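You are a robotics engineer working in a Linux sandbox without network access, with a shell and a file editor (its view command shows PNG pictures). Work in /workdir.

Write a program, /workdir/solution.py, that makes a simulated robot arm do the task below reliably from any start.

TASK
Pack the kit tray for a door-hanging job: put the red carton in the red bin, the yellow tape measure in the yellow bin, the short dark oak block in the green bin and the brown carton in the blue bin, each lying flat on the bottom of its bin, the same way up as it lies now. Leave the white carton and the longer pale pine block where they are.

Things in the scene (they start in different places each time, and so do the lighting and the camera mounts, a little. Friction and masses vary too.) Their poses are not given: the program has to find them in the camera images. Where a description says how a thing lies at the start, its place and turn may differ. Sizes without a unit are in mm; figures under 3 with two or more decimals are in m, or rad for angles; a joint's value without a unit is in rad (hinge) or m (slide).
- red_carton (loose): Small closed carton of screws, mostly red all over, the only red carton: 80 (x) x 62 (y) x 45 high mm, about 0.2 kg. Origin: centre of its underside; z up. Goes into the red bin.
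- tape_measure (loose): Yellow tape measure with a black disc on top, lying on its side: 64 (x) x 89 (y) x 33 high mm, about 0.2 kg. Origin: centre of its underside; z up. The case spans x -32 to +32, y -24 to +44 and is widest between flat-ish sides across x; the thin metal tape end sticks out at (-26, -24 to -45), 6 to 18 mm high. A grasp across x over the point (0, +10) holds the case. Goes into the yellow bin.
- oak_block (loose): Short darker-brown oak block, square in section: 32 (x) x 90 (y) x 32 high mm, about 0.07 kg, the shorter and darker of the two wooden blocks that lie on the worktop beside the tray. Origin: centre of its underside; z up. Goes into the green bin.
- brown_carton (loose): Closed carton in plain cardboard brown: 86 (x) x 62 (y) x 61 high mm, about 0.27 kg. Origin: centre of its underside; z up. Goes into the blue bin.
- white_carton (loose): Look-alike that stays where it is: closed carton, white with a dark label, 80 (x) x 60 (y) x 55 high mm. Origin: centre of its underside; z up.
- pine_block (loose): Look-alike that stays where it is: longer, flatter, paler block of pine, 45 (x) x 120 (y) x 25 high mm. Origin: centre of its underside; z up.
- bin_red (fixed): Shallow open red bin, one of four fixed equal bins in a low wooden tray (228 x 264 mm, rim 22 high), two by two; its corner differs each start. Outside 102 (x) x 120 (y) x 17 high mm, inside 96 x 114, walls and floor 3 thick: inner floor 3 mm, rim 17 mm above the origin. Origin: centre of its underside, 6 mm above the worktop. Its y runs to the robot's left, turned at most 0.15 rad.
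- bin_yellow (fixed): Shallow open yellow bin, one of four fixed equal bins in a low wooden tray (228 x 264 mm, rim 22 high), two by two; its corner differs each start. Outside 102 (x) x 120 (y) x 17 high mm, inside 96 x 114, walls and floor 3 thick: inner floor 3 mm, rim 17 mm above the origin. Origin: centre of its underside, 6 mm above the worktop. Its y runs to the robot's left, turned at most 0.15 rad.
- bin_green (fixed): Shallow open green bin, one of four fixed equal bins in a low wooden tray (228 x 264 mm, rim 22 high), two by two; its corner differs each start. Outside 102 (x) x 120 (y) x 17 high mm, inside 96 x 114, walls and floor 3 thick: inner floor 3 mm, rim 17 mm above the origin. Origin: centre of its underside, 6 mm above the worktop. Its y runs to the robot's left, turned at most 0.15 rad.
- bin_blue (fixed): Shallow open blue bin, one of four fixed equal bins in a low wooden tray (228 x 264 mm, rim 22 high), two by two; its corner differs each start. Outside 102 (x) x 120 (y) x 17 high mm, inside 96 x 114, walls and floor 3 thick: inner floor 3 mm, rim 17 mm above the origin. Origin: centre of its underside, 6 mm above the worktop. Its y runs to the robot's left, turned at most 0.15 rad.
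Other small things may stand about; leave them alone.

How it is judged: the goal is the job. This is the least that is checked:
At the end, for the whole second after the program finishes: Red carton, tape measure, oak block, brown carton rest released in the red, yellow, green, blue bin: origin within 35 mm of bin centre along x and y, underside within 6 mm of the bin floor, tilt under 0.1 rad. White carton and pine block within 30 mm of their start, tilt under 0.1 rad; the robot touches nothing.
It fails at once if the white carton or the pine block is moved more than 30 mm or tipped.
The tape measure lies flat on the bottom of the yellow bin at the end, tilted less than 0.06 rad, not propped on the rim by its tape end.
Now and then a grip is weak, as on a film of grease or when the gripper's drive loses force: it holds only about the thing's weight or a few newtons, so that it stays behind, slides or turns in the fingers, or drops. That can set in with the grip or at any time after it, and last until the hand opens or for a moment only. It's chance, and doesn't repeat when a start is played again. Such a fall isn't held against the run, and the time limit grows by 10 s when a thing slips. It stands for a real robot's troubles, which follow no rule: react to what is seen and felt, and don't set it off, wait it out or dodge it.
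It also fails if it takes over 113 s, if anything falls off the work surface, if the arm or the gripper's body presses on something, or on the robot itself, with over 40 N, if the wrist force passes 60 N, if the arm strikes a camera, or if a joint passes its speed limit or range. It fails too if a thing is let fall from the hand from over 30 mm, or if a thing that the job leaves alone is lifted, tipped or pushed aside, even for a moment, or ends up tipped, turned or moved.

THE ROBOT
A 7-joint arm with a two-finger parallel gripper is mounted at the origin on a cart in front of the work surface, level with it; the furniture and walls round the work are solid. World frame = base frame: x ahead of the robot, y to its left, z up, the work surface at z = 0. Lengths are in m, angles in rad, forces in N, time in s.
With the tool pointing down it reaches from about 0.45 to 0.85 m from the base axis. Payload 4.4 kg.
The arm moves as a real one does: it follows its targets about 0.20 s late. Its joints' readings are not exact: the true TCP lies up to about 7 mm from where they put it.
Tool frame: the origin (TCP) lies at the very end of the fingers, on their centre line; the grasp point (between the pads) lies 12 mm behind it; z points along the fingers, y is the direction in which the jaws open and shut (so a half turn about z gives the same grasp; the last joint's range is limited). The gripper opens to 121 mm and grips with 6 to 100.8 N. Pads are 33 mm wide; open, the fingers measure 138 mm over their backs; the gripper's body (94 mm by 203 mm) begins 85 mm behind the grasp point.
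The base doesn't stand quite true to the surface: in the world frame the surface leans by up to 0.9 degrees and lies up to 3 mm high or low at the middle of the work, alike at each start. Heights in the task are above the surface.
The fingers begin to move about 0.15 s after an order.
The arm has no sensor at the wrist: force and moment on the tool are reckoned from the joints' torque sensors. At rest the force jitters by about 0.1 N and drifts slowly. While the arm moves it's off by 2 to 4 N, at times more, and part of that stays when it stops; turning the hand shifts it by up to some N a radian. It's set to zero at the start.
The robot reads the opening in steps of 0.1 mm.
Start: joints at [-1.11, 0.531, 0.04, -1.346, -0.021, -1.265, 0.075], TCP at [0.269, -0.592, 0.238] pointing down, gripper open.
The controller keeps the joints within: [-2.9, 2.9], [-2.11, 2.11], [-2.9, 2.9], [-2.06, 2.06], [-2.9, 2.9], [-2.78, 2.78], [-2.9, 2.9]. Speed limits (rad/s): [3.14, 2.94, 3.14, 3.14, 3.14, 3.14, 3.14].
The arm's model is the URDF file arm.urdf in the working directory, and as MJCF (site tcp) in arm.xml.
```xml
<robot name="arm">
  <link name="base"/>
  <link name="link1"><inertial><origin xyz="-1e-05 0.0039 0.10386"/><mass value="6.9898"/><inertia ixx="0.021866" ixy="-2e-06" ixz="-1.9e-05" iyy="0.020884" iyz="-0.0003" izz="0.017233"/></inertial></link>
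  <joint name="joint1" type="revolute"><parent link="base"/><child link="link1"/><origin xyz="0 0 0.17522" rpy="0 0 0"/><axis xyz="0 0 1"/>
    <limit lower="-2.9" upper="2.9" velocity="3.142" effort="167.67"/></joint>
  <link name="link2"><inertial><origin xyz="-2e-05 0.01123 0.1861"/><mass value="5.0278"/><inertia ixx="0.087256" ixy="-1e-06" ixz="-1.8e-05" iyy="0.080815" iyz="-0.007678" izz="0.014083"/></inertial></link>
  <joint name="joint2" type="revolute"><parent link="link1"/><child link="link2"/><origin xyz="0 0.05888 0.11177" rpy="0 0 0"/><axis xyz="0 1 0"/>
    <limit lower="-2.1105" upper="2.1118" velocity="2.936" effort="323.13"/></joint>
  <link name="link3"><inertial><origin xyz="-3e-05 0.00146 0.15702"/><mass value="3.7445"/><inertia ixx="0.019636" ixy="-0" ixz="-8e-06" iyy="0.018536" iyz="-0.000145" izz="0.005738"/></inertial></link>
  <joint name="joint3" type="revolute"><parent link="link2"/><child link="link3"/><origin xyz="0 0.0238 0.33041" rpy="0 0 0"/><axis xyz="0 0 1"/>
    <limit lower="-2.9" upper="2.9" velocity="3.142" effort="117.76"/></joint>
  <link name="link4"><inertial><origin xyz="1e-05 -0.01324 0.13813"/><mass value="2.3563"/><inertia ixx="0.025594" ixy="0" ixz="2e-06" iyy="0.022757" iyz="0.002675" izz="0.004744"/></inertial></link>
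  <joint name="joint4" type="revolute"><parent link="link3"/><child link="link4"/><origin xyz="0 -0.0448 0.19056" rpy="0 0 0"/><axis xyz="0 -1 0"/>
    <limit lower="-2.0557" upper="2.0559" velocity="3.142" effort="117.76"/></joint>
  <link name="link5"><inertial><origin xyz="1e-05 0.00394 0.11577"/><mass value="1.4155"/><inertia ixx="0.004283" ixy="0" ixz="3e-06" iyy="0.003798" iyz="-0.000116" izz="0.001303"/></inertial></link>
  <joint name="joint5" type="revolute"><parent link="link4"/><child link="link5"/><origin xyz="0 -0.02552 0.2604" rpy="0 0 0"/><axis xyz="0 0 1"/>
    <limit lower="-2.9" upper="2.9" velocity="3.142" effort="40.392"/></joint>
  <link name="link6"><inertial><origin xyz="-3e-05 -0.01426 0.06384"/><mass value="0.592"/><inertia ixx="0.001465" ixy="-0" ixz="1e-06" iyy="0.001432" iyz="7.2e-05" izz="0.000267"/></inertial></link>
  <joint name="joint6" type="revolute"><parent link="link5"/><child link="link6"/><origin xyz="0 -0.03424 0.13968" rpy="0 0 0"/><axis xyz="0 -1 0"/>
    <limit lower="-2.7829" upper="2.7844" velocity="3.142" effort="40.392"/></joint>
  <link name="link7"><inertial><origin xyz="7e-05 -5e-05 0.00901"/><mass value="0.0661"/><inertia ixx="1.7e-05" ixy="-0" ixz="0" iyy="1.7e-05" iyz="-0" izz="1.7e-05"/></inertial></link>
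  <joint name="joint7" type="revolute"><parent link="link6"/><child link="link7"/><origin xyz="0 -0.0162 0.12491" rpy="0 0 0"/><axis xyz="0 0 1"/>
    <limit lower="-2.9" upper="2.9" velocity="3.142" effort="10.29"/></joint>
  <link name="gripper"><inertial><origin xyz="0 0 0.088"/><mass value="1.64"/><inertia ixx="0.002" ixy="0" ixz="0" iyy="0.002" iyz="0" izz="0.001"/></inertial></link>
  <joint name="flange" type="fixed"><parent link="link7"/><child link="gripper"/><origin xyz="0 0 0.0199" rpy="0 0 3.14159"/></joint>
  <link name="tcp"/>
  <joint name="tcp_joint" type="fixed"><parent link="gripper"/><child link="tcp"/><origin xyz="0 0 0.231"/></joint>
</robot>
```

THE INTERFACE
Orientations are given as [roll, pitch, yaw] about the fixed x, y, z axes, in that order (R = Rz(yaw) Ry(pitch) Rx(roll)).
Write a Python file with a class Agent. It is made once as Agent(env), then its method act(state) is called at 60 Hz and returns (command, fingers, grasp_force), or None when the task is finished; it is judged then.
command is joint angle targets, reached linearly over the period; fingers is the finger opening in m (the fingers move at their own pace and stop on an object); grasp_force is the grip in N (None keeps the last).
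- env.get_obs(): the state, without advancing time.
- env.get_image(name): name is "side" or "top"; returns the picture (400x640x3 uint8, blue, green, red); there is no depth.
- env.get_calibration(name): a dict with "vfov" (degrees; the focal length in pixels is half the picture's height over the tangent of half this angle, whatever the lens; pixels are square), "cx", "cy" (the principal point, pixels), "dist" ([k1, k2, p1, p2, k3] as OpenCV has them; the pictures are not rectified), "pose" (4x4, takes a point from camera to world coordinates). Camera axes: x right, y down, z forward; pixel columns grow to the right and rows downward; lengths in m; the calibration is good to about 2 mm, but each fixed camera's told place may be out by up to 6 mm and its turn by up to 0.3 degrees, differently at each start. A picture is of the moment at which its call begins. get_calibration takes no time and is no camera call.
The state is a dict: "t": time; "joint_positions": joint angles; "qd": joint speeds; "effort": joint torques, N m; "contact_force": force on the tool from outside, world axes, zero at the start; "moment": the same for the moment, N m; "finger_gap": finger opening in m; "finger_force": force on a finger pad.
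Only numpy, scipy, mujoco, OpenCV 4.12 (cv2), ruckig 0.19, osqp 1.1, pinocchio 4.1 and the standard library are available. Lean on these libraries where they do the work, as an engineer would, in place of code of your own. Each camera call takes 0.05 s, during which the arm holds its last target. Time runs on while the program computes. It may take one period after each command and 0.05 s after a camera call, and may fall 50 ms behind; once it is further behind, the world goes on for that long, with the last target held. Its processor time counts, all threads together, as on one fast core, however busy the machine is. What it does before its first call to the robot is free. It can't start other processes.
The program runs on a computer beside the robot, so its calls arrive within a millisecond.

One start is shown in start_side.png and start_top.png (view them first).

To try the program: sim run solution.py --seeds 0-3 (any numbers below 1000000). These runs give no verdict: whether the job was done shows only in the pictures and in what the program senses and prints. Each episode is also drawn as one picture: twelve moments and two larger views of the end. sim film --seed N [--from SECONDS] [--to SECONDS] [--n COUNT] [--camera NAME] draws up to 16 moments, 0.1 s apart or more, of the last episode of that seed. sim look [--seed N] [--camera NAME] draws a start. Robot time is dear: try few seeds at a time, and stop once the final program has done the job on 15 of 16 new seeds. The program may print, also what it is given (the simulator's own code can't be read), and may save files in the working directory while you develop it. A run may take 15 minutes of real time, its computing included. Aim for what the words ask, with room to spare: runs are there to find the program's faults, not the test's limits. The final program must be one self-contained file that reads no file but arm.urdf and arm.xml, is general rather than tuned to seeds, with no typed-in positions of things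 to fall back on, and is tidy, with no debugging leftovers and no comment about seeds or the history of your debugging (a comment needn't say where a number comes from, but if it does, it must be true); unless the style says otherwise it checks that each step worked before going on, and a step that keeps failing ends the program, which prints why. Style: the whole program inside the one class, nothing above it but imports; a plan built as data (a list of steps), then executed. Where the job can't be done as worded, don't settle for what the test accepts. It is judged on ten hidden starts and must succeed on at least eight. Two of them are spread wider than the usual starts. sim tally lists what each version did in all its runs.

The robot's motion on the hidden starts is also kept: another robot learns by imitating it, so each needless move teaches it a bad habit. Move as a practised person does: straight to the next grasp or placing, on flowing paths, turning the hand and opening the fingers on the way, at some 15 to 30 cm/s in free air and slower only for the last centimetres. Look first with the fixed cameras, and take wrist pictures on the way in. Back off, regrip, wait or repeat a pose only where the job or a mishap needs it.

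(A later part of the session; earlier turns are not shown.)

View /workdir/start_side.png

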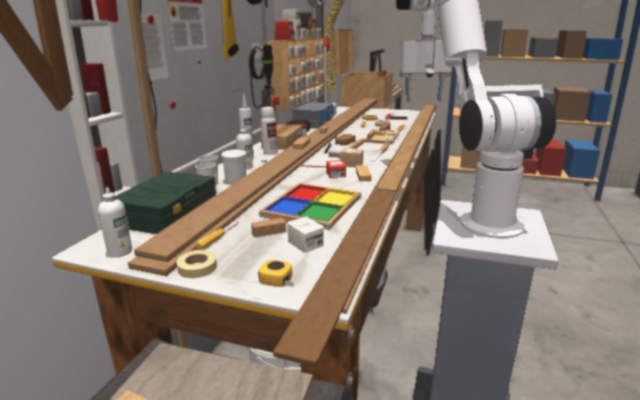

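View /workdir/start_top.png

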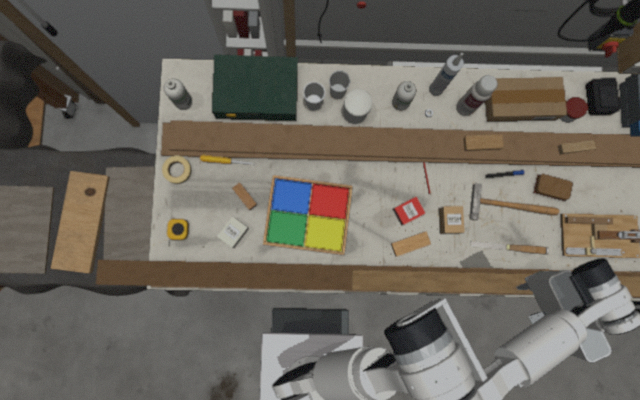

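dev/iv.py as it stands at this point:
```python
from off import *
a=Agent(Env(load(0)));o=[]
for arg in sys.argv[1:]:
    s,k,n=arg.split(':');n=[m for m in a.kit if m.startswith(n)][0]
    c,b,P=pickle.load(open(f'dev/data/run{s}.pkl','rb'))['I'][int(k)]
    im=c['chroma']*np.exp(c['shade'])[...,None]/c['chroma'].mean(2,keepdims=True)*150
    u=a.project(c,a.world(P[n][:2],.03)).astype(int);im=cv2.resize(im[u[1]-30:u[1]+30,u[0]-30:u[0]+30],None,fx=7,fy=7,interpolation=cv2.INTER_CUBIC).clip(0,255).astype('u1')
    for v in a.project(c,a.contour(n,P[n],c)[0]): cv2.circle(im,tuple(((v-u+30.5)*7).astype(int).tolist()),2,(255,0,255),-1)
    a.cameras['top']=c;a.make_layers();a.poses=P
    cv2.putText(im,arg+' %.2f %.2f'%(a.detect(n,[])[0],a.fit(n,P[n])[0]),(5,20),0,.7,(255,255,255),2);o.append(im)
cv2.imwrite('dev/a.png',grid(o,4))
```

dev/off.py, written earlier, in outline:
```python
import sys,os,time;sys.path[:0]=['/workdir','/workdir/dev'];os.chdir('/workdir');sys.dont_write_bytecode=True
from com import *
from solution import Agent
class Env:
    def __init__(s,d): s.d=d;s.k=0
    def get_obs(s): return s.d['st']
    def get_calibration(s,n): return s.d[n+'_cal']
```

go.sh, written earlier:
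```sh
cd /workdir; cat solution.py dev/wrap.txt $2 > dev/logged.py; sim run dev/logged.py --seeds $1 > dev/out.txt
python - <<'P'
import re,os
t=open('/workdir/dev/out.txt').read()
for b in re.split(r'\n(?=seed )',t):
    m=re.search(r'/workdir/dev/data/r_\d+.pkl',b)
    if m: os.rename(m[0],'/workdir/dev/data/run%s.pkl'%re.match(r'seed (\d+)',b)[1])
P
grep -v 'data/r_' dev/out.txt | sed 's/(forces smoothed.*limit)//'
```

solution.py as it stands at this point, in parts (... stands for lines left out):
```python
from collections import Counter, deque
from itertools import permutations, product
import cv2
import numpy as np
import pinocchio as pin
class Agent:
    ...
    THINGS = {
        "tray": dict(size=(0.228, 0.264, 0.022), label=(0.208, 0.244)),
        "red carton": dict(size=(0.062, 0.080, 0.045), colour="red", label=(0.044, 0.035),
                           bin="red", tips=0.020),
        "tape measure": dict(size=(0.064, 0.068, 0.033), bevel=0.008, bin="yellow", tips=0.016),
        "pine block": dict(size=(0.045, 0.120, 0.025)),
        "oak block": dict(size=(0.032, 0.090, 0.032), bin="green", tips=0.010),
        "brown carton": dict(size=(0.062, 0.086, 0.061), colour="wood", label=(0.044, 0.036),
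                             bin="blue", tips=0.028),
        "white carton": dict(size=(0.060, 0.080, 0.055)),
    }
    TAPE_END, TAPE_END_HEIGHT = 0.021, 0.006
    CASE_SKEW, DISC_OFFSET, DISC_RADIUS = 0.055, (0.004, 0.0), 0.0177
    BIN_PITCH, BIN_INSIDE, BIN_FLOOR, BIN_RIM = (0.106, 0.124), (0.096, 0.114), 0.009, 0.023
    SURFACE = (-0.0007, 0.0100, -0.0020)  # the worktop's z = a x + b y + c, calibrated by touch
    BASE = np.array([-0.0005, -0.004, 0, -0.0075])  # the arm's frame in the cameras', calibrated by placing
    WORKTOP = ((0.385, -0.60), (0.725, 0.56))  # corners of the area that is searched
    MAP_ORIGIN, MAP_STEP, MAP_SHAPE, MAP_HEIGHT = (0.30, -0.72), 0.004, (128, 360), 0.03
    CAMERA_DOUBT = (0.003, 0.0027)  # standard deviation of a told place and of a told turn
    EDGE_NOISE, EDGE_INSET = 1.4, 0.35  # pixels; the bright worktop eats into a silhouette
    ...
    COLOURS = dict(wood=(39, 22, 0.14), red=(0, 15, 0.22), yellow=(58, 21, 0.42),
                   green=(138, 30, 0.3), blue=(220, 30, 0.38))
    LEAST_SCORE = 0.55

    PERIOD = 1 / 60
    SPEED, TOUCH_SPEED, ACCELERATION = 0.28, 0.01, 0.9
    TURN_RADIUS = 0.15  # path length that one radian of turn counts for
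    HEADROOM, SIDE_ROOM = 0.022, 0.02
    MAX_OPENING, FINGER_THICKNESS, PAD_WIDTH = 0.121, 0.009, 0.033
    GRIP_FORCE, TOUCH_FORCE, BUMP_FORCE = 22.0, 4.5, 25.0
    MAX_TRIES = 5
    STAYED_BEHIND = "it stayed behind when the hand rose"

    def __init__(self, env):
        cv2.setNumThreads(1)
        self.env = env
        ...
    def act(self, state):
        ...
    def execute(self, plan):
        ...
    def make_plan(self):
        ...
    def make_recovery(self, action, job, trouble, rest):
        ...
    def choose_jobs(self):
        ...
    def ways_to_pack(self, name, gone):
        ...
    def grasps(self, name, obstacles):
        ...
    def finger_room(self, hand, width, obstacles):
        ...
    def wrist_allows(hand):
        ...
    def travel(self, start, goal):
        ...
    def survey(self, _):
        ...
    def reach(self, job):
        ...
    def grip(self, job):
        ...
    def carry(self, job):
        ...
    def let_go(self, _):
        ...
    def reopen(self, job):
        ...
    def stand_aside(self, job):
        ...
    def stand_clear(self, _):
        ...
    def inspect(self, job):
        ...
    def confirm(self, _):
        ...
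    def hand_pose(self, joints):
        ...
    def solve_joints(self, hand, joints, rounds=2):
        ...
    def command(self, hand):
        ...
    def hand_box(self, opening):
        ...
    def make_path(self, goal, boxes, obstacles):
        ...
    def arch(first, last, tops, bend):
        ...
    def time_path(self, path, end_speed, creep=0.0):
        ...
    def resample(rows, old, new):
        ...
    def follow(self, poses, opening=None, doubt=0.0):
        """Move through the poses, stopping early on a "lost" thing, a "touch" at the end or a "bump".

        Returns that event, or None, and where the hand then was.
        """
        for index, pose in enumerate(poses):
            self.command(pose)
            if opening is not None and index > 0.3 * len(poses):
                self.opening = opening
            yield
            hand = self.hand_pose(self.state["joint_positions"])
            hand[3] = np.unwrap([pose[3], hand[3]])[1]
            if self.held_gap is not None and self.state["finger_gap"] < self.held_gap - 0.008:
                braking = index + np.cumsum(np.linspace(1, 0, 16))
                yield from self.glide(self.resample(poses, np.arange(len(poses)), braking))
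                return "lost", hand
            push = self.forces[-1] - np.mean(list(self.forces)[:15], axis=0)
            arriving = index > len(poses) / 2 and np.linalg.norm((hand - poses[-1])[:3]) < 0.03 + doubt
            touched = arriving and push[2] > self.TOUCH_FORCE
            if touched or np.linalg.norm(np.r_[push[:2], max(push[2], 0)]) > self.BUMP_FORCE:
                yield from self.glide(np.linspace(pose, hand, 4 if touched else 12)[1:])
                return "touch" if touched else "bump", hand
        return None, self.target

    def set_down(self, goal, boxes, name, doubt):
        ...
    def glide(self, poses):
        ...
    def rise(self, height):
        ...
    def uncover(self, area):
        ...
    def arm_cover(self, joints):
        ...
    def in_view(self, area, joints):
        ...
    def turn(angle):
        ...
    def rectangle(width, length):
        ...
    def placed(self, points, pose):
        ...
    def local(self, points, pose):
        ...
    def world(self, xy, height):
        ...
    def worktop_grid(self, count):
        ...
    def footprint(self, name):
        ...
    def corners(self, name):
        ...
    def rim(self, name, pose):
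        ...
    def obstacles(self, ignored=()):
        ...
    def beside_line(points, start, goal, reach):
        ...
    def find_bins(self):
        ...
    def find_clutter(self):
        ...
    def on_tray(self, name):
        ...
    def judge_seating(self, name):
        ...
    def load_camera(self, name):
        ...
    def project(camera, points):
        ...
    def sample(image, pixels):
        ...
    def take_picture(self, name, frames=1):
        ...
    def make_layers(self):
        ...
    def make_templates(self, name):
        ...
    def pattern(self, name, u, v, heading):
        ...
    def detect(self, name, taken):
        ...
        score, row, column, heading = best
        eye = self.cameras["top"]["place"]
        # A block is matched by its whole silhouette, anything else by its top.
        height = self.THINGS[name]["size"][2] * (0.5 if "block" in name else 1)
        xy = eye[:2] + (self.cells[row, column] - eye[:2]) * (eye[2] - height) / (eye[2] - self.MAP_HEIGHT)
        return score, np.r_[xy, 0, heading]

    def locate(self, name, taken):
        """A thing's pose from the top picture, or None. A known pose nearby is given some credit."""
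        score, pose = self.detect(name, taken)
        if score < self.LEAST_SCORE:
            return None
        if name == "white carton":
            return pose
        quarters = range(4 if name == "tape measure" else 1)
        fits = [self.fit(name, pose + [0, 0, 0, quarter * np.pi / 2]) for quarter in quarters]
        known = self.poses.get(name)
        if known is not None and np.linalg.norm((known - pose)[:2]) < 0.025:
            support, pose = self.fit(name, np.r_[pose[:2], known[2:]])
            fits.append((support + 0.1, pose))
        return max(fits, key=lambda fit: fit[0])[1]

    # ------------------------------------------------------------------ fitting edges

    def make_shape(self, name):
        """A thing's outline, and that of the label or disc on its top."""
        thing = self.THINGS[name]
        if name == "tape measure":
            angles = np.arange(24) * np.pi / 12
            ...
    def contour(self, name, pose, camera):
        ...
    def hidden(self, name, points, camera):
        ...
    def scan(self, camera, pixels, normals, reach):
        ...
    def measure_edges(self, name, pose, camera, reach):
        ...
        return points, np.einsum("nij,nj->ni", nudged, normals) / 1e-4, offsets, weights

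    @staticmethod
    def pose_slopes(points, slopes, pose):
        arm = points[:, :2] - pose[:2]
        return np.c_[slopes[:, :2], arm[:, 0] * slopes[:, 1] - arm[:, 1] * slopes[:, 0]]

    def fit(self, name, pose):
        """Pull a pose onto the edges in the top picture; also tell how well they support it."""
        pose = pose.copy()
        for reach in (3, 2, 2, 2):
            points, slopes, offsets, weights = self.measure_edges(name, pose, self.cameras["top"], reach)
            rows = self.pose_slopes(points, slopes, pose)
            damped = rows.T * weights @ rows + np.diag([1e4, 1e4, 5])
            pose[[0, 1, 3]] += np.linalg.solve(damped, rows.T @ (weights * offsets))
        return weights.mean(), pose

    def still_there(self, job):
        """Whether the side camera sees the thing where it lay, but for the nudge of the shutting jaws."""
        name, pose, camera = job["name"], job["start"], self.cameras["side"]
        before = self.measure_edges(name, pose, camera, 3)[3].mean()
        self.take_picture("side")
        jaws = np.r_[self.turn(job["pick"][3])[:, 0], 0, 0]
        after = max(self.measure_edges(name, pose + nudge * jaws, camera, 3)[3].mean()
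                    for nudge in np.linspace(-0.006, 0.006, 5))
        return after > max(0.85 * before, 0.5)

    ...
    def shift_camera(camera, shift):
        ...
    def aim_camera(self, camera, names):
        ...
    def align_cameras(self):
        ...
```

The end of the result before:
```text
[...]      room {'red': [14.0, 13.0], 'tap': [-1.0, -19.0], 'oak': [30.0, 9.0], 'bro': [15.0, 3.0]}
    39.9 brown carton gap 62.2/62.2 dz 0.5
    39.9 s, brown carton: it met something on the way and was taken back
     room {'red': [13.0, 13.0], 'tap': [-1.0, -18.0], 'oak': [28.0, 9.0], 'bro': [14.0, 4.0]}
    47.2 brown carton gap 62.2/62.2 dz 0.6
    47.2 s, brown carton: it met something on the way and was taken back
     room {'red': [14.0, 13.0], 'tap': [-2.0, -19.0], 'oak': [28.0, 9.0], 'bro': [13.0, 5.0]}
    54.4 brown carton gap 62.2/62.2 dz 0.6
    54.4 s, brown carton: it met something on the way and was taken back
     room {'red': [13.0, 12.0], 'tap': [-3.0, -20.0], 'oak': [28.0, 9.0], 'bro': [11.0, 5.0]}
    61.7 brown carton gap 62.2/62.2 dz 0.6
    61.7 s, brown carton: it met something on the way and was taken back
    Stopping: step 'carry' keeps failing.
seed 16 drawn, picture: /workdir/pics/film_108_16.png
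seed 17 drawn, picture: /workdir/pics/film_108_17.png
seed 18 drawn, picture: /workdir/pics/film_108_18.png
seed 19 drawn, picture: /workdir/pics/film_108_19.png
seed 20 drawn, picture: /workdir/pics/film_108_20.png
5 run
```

```bash
cd /workdir; python - <<'E'
s=open('solution.py').read()
def R(a,b):
    global s
    assert s.count(a)==1,a
    s=s.replace(a,b)
R('''            if self.held_gap is not None and self.state["finger_gap"] < self.held_gap - 0.008:
                braking = index + np.cumsum(np.linspace(1, 0, 16))
                yield from self.glide(self.resample(poses, np.arange(len(poses)), braking))
''','''            if self.held_gap is not None and (self.state["finger_gap"] < self.held_gap - 0.012
                                              or self.state["finger_force"] < 0.05):
                # The lagging arm would come down on the fallen thing, so pull up while braking.
                braking = self.resample(poses, np.arange(len(poses)), index + np.cumsum(np.linspace(1, 0, 16)))
                pull_up = np.interp(range(16), (-1, 4), (pose[2], hand[2] + 0.015))
                braking[:, 2] = np.maximum.accumulate(np.maximum(braking[:, 2], pull_up))
                yield from self.glide(braking)
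''')
R("arriving = index > len(poses) / 2 and np.linalg","arriving = pose[2] < hand[2] and index > apex and np.linalg")
R('''        for index, pose in enumerate(poses):
            self.command(pose)
            if opening''','''        apex = poses[:, 2].argmax()
        for index, pose in enumerate(poses):
            self.command(pose)
            if opening''')
R("= 22.0, 4.5, 25.0","= 18.0, 4.5, 20.0")
open('solution.py','w').write(s)
E
cd dev; python iv.py 20:0:r 20:1:t 20:2:t 20:3:t 20:2:b 19:0:r 19:1:t 19:2:b
```

View /workdir/dev/a.png

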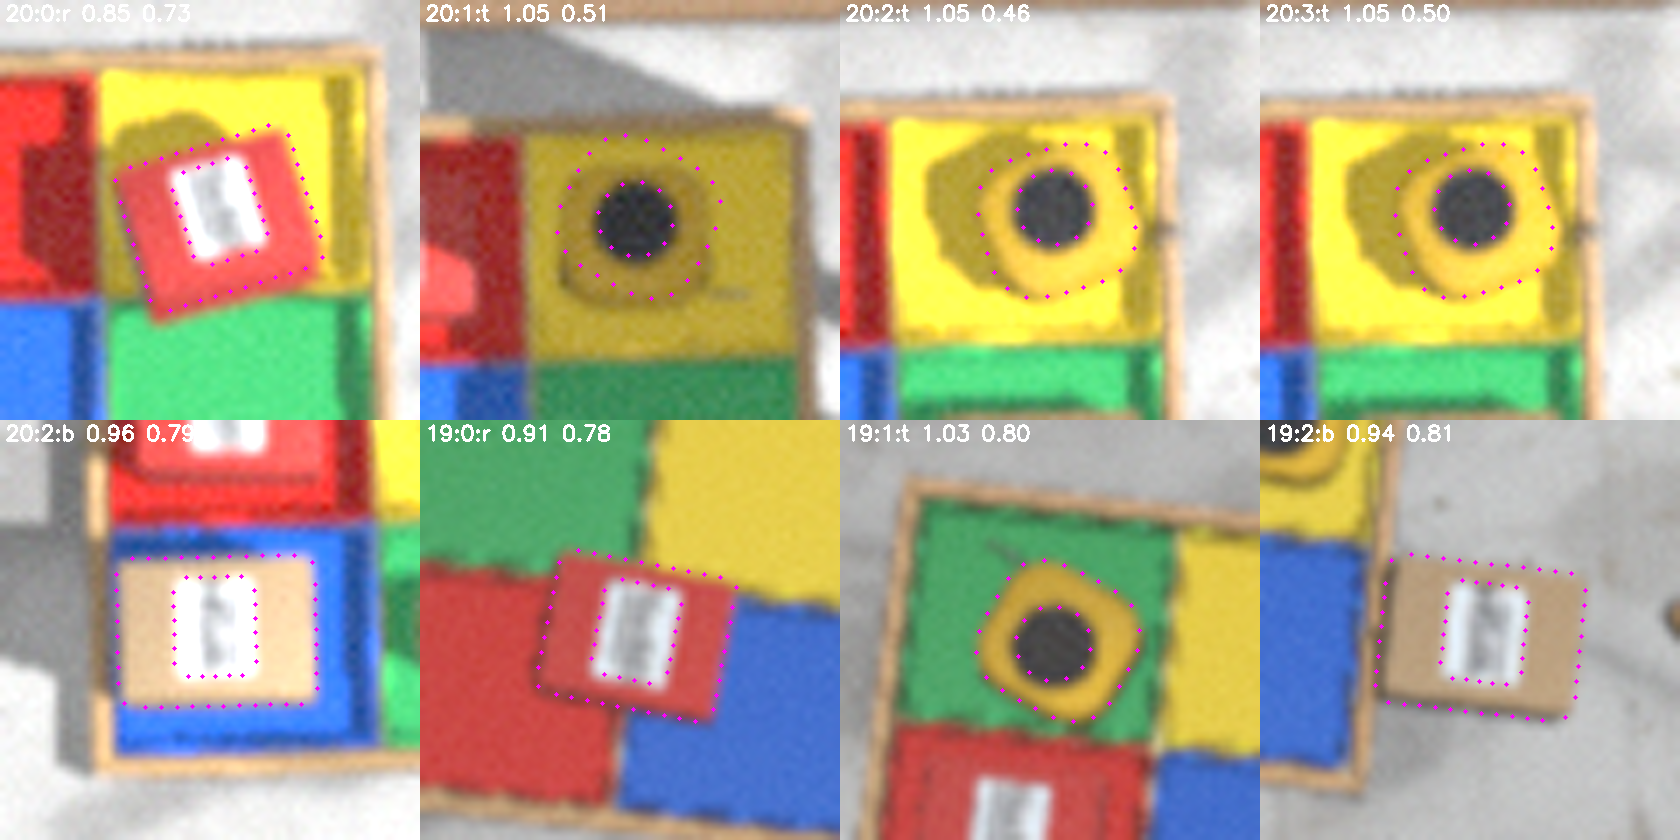

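```bash
cd /workdir; export OMP_NUM_THREADS=1 OPENBLAS_NUM_THREADS=1; python - <<'E'
s=open('solution.py').read()
def B(a,b,t):
    global s
    s=s[:s.index(a)]+t+s[s.index(b):]
B("    def locate(","    # ------------------------------------------------------------------ fitting",'''    def locate(self, name, taken):
        """A thing's pose from the top picture, or None. One set down by the hand keeps its heading."""
        score, pose = self.detect(name, taken)
        if score < self.LEAST_SCORE:
            return None
        undisturbed = name in self.packed and np.linalg.norm((self.poses[name] - pose)[:2]) < 0.025
        if undisturbed:
            pose[2:] = self.poses[name][2:]
        if name == "white carton":
            return pose
        if name == "tape measure":
            return self.fit_tape(pose, pose[3:] if undisturbed else np.arange(120) * np.pi / 60)
        return self.fit(name, pose, may_turn=not undisturbed)

''')
B("    def fit(self","    def still_there",'''    def fit(self, name, pose, may_turn):
        """Pull a pose onto the edges in the top picture."""
        for reach in (3, 2, 2, 2):
            points, slopes, offsets, weights = self.measure_edges(name, pose, self.cameras["top"], reach)
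            rows = self.pose_slopes(points, slopes, pose) * [1, 1, may_turn]
            damped = rows.T * weights @ rows + np.diag([1e4, 1e4, 5])
            pose[[0, 1, 3]] += np.linalg.solve(damped, rows.T @ (weights * offsets))
        return pose

    def fit_tape(self, pose, headings):
        """Centre on the disc, which is off the middle of the case, and turn the outline about it."""
        camera, height = self.cameras["top"], self.THINGS["tape measure"]["size"][2]
        window = np.mgrid[-12:13, -12:13].T * 0.002
        disc = pose[:2]
        for _ in range(4):
            blue = self.sample(camera["chroma"], self.project(camera, self.world(disc + window, pose[2] + height)))[..., 0]
            neutral = np.clip(blue - 0.6, 0, 0.2) * (np.linalg.norm(window, axis=2) < 0.024) + 1e-9
            disc = disc + np.average(window.reshape(-1, 2), axis=0, weights=neutral.ravel())
        outline = self.shapes["tape measure"][0]
        inside, outside = (
            self.sample(camera["chroma"], self.project(camera, self.world(ring, pose[2] + height / 2)))
            for ring in (disc + (scale * outline - self.DISC_OFFSET) @ self.turn(headings).T for scale in (0.93, 1.07)))
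        step = inside - outside
        usual = np.median(step, axis=(0, 1))
        heading = headings[np.minimum(step @ usual, 2 * usual @ usual).sum(1).argmax()]
        return np.r_[disc - self.turn(heading) @ self.DISC_OFFSET, pose[2], heading]

''')
open('solution.py','w').write(s)
E
cd dev; cat > tt.py <<'E'
from off import *
import glob
a=Agent(Env(load(0)));T='tape measure';Y=pickle.load(open('dev/tape.pkl','rb'));w=lambda x:(x+np.pi)%(2*np.pi)-np.pi;E=[];E2=[]
def ridge(a,p):
    g=np.stack(np.meshgrid(-.026+np.arange(-5,6)*.002,np.linspace(-.053,-.040,6)),-1);c=a.cameras['top']
    s=a.sample(c['shade'],a.project(c,a.world(a.placed(g,p),.012))).mean(0)
    return (np.minimum(s[:-6],s[6:])-s[3:-3]).max()
for i in range(80):
    a.env=Env(load(i));a.cameras={n:a.load_camera(n) for n in('top','side')};assert list(a.survey(None))
    p=a.locate(T,[]);E.append(w(p-a.poses[T]));r=[ridge(a,a.poses[T]+[0,0,0,k*np.pi/2]) for k in range(4)]
    if np.argmax(r):print(i,np.round(r,2))
print(np.mean(E,0),np.std(E,0),abs(np.array(E)).max(0))
for f in sorted(glob.glob('dev/data/run*.pkl')):
    r=pickle.load(open(f,'rb'));J=[j for j in r['J'] if j['name']==T]
    k=1 if '20' in f else -1;j=J[0 if k==1 else -1]
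    a.cameras['top']=r['I'][k][0];a.make_layers();print(f,w(a.locate(T,[])-j['rest']),w(2*(a.locate('red carton',[])[3]-j['rest'][3])).round(2)/2)
E
python tt.py
```

```text
30 [-0.06  0.02 -0.01 -0.05]
34 [-0.04 -0.    0.   -0.05]
45 [-0.03 -0.02 -0.14 -0.12]
48 [ 0.01 -0.    0.02  0.02]
52 [-0.05  0.01 -0.01  0.01]
63 [ 0.01  0.01 -0.09  0.01]
67 [-0.04 -0.02 -0.05 -0.03]
68 [ 0.03  0.03 -0.04  0.  ]
76 [-0.03 -0.   -0.09 -0.04]
[-0.0003 -0.0002  0.     -0.0079] [0.0003 0.0008 0.     0.0454] [0.0012 0.0018 0.     0.1228]
dev/data/run0.pkl [-0.     -0.0102 -0.009  -0.0122] -0.025
dev/data/run1.pkl [-0.0038 -0.0013 -0.009  -0.0296] -0.0
dev/data/run10.pkl [-0.0025 -0.0033 -0.009   0.0004] -0.01
dev/data/run11.pkl [-0.0006  0.0034 -0.009  -0.0172] -0.0
dev/data/run12.pkl [ 0.0024 -0.001  -0.009  -0.0064] 0.0
dev/data/run13.pkl [-0.0893  0.2304 -0.009  -1.028 ] -0.02
Traceback (most recent call last):
  File "/workdir/dev/tt.py", line 16, in <module>
    a.cameras['top']=r['I'][k][0];a.make_layers();print(f,w(a.locate(T,[])-j['rest']),w(2*(a.locate('red carton',[])[3]-j['rest'][3])).round(2)/2)
                                                                                           ~~~~~~~~~~~~~~~~~~~~~~~~~^^^
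TypeError: 'NoneType' object is not subscriptable
```

```bash
cd /workdir; export OMP_NUM_THREADS=1 OPENBLAS_NUM_THREADS=1; python - <<'E'
s=open('solution.py').read()
def B(a,b,t):
    global s
    s=s[:s.index(a)]+t+s[s.index(b):]
B("    def fit_tape(self","    def still_there",'''    def fit_tape(self, pose, headings):
        """Centre on the disc, which is off the middle of the case, and turn the outline about it."""
        camera, height = self.cameras["top"], self.THINGS["tape measure"]["size"][2]

        def chroma(points, level):
            return self.sample(camera["chroma"], self.project(camera, self.world(points, pose[2] + level)))

        window = np.mgrid[-12:13, -12:13].T * 0.002
        radius = np.linalg.norm(window, axis=2)
        disc = pose[:2]
        for _ in range(4):
            colours = chroma(disc + window, height)
            neutral = np.clip(colours.min(2) - 0.6, 0, 0.2) * (radius < 0.024) + 1e-9
            disc = disc + np.average(window.reshape(-1, 2), axis=0, weights=neutral.ravel())
        case = np.median(colours[abs(radius - 0.024) < 0.001], axis=0)
        scores = 0
        for scale in (0.88, 0.94, 1.04, 1.10):
            rings = disc + (scale * self.shapes["tape measure"][0] - self.DISC_OFFSET) @ self.turn(headings).T
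            scores += np.sign(scale - 1) * np.linalg.norm(chroma(rings, height / 2) - case, axis=2).sum(1)
        heading = headings[scores.argmax()]
        return np.r_[disc - self.turn(heading) @ self.DISC_OFFSET, pose[2], heading]

''')
open('solution.py','w').write(s)
s=open('dev/tt.py').read()
s=s.replace("ridge(a,a.poses[T]+[0,0,0,k*np.pi/2])","a.measure_edges(T,a.fit(T,a.poses[T]+[0,0,0,k*np.pi/2],True),a.cameras['top'],2)[3].mean()").replace(",w(2*(a.locate('red carton',[])[3]-j['rest'][3])).round(2)/2","")
s=s.replace("    if np.argmax","    E2.append(w(a.fit(T,a.fit(T,a.poses[T].copy(),True),True)-a.poses[T])[3])\n    if np.argmax").replace("for f in","print(np.mean(E2),np.std(E2),np.abs(E2).max())\nfor f in")
open('dev/tt.py','w').write(s)
E
cd dev; python tt.py
```

```text
[-0.0003 -0.0002  0.     -0.0055] [0.0003 0.0008 0.     0.0475] [0.0011 0.0018 0.     0.1228]
0.00070055049871669 0.03337050517012788 0.09458877843587254
dev/data/run0.pkl [-0.0001 -0.0106 -0.009   0.0926]
dev/data/run1.pkl [-0.0038 -0.0011 -0.009   0.0228]
dev/data/run10.pkl [-0.0025 -0.0033 -0.009   0.0004]
dev/data/run11.pkl [-0.0006  0.0036 -0.009  -0.0696]
dev/data/run12.pkl [ 0.0024 -0.001  -0.009  -0.0064]
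dev/data/run13.pkl [-0.0893  0.2304 -0.009  -1.028 ]
dev/data/run14.pkl [ 0.0027  0.0001 -0.009   0.0971]
dev/data/run15.pkl [-0.0022  0.0009 -0.009  -0.0752]
dev/data/run19.pkl [ 0.0042 -0.0011 -0.009  -0.0806]
dev/data/run2.pkl [ 0.007  0.001 -0.009  0.122]
dev/data/run20.pkl [ 0.0031  0.0017 -0.009  -0.0627]
dev/data/run3.pkl [ 0.0015 -0.0023 -0.009  -0.025 ]
dev/data/run4.pkl [-0.0025  0.0029 -0.009   0.0234]
dev/data/run5.pkl [-0.0009  0.0041 -0.009  -0.0375]
dev/data/run6.pkl [-0.0006 -0.0001 -0.009  -0.1192]
dev/data/run7.pkl [ 0.0029  0.0016 -0.009   0.0292]
dev/data/run8.pkl [-0.0025 -0.007  -0.009   0.0716]
dev/data/run9.pkl [ 0.0025  0.0003 -0.009   0.0201]
```

```bash
cd /workdir; bash dev/go.sh 16-20 dev/inj.txt
```

```text
seed 16: ran (39.96 s, 0.16 s of it while the program computed)
  peaks : {'wrist_N': 25.29, 'joint_speed': 0.5}
  printed:
    INJECT drop oak block 0.77
    4.7 oak block gap 32.0/36.0 dz 62.5
    4.7 s, oak block: it slipped out of the fingers
     room {'red': [-79.0, -279.0], 'tap': [-30.0, -316.0], 'oak': [30.0, -115.0], 'bro': [-11.0, -415.0]}
    INJECT drop red carton 0.72
    10.2 red carton gap 61.9/65.9 dz 62.6
    10.2 s, red carton: it slipped out of the fingers
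     room {'red': [0.0, -57.0], 'tap': [-30.0, -316.0], 'oak': [30.0, -115.0], 'bro': [-11.0, -415.0]}
    16.0 red carton gap 61.9/61.9 dz -0.2
    20.2 oak block gap 32.0/32.0 dz 0.6
    26.3 brown carton gap 62.3/62.3 dz 1.1
    INJECT drop tape measure 0.82
    31.4 tape measure gap 62.5/67.9 dz 62.1
    31.4 s, tape measure: it slipped out of the fingers
     room {'red': [17.0, 16.0], 'tap': [-1.0, -15.0], 'oak': [32.0, 12.0], 'bro': [16.0, 13.0]}
    37.0 tape measure gap 63.0/62.9 dz 0.7
     room {'red': [17.0, 16.0], 'tap': [16.0, 12.0], 'oak': [32.0, 10.0], 'bro': [16.0, 13.0]}
    The kit tray is packed.
seed 17: ran (41.04 s, 0.11 s of it while the program computed)
  peaks : {'wrist_N': 50.28, 'joint_speed': 0.59}
  printed:
    INJECT drop tape measure 0.61
    5.1 tape measure gap 62.3/67.9 dz 65.7
    5.1 s, tape measure: it slipped out of the fingers
     room {'red': [-75.0, -261.0], 'tap': [-1.0, -130.0], 'oak': [-42.0, -156.0], 'bro': [-86.0, -269.0]}
    9.7 tape measure gap 62.4/0.7 dz 46.2
    9.7 s, tape measure: it stayed behind when the hand rose
    13.7 tape measure gap 62.6/62.6 dz 0.5
    INJECT drop brown carton 0.76
    17.0 brown carton gap 62.3/0.8 dz 60.1
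    17.0 s, brown carton: it stayed behind when the hand rose
    22.0 brown carton gap 62.3/62.3 dz 1.1
    INJECT drop oak block 0.72
    26.1 oak block gap 32.0/36.0 dz 108.7
    26.1 s, oak block: it slipped out of the fingers
     room {'red': [-75.0, -261.0], 'tap': [12.0, 12.0], 'oak': [1.0, 7.0], 'bro': [13.0, 12.0]}
    32.0 oak block gap 33.2/32.7 dz 1.2
    38.1 red carton gap 61.9/61.9 dz 1.2
     room {'red': [11.0, 17.0], 'tap': [12.0, 12.0], 'oak': [27.0, 10.0], 'bro': [13.0, 12.0]}
    The kit tray is packed.
seed 18: stopped at 9.13 s: the force at the wrist passed 60 N (9.13 s, 0.15 s of it while the program computed)
  peaks : {'wrist_N': 60.48, 'joint_speed': 0.46}
  printed:
    INJECT drop tape measure 0.53
    4.6 tape measure gap 62.3/67.9 dz 92.3
    4.6 s, tape measure: it slipped out of the fingers
     room {'red': [-22.0, -187.0], 'tap': [-23.0, -219.0], 'oak': [-183.0, -454.0], 'bro': [-102.0, -147.0]}
seed 19: ran (45.63 s, 0.11 s of it while the program computed)
  peaks : {'wrist_N': 24.51, 'joint_speed': 0.33}
  printed:
    INJECT drop red carton 0.74
    5.2 red carton gap 61.9/65.9 dz 62.5
    5.2 s, red carton: it slipped out of the fingers
     room {'red': [-31.0, -41.0], 'tap': [-118.0, -289.0], 'oak': [-12.0, -262.0], 'bro': [-84.0, -323.0]}
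    10.2 red carton gap 61.9/0.4 dz 76.5
    10.2 s, red carton: it met something on the way and was taken back
     room {'red': [-31.0, -43.0], 'tap': [-118.0, -289.0], 'oak': [-12.0, -262.0], 'bro': [-84.0, -323.0]}
    16.8 red carton gap 61.9/61.9 dz -13.5
    INJECT drop tape measure 0.66
    20.8 tape measure gap 62.5/67.9 dz 87.7
    20.8 s, tape measure: it slipped out of the fingers
     room {'red': [15.0, 15.0], 'tap': [9.0, -107.0], 'oak': [-10.0, -262.0], 'bro': [-84.0, -323.0]}
    27.0 tape measure gap 62.6/62.6 dz 0.6
    INJECT drop brown carton 0.55
    31.4 brown carton gap 62.3/65.9 dz 73.0
    31.4 s, brown carton: it slipped out of the fingers
     room {'red': [15.0, 15.0], 'tap': [16.0, 12.0], 'oak': [-10.0, -262.0], 'bro': [4.0, -100.0]}
    37.8 oak block gap 32.0/32.0 dz 0.8
    42.4 brown carton gap 62.3/62.3 dz 0.5
     room {'red': [15.0, 14.0], 'tap': [13.0, 11.0], 'oak': [28.0, 11.0], 'bro': [14.0, 13.0]}
    The kit tray is packed.
seed 20: ran (37.68 s, 0.11 s of it while the program computed)
  peaks : {'wrist_N': 16.79, 'joint_speed': 0.42}
  printed:
    INJECT drop red carton 0.7
    4.8 red carton gap 62.0/65.9 dz 63.1
    4.8 s, red carton: it slipped out of the fingers
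     room {'red': [-12.0, -106.0], 'tap': [-43.0, -394.0], 'oak': [-107.0, -206.0], 'bro': [-38.0, -312.0]}
    10.7 red carton gap 67.9/67.9 dz -0.2
    14.1 tape measure gap 62.4/0.7 dz 73.3
    14.1 s, tape measure: it stayed behind when the hand rose
    19.2 tape measure gap 62.4/62.4 dz 0.8
    INJECT drop oak block 0.99
    23.7 oak block gap 32.0/36.0 dz 47.1
    23.7 s, oak block: it slipped out of the fingers
     room {'red': [15.0, 15.0], 'tap': [14.0, 12.0], 'oak': [18.0, 8.0], 'bro': [-38.0, -312.0]}
    INJECT drop brown carton 0.94
    29.6 brown carton gap 62.3/65.9 dz 56.2
    29.6 s, brown carton: it slipped out of the fingers
     room {'red': [15.0, 15.0], 'tap': [14.0, 12.0], 'oak': [19.0, 8.0], 'bro': [15.0, 7.0]}
    34.8 brown carton gap 62.3/62.3 dz 0.5
     room {'red': [15.0, 15.0], 'tap': [14.0, 12.0], 'oak': [19.0, 8.0], 'bro': [16.0, 7.0]}
    The kit tray is packed.
seed 16 drawn, picture: /workdir/pics/film_113_16.png
seed 17 drawn, picture: /workdir/pics/film_113_17.png
seed 18 drawn, picture: /workdir/pics/film_113_18.png
seed 19 drawn, picture: /workdir/pics/film_113_19.png
seed 20 drawn, picture: /workdir/pics/film_113_20.png
5 run
```

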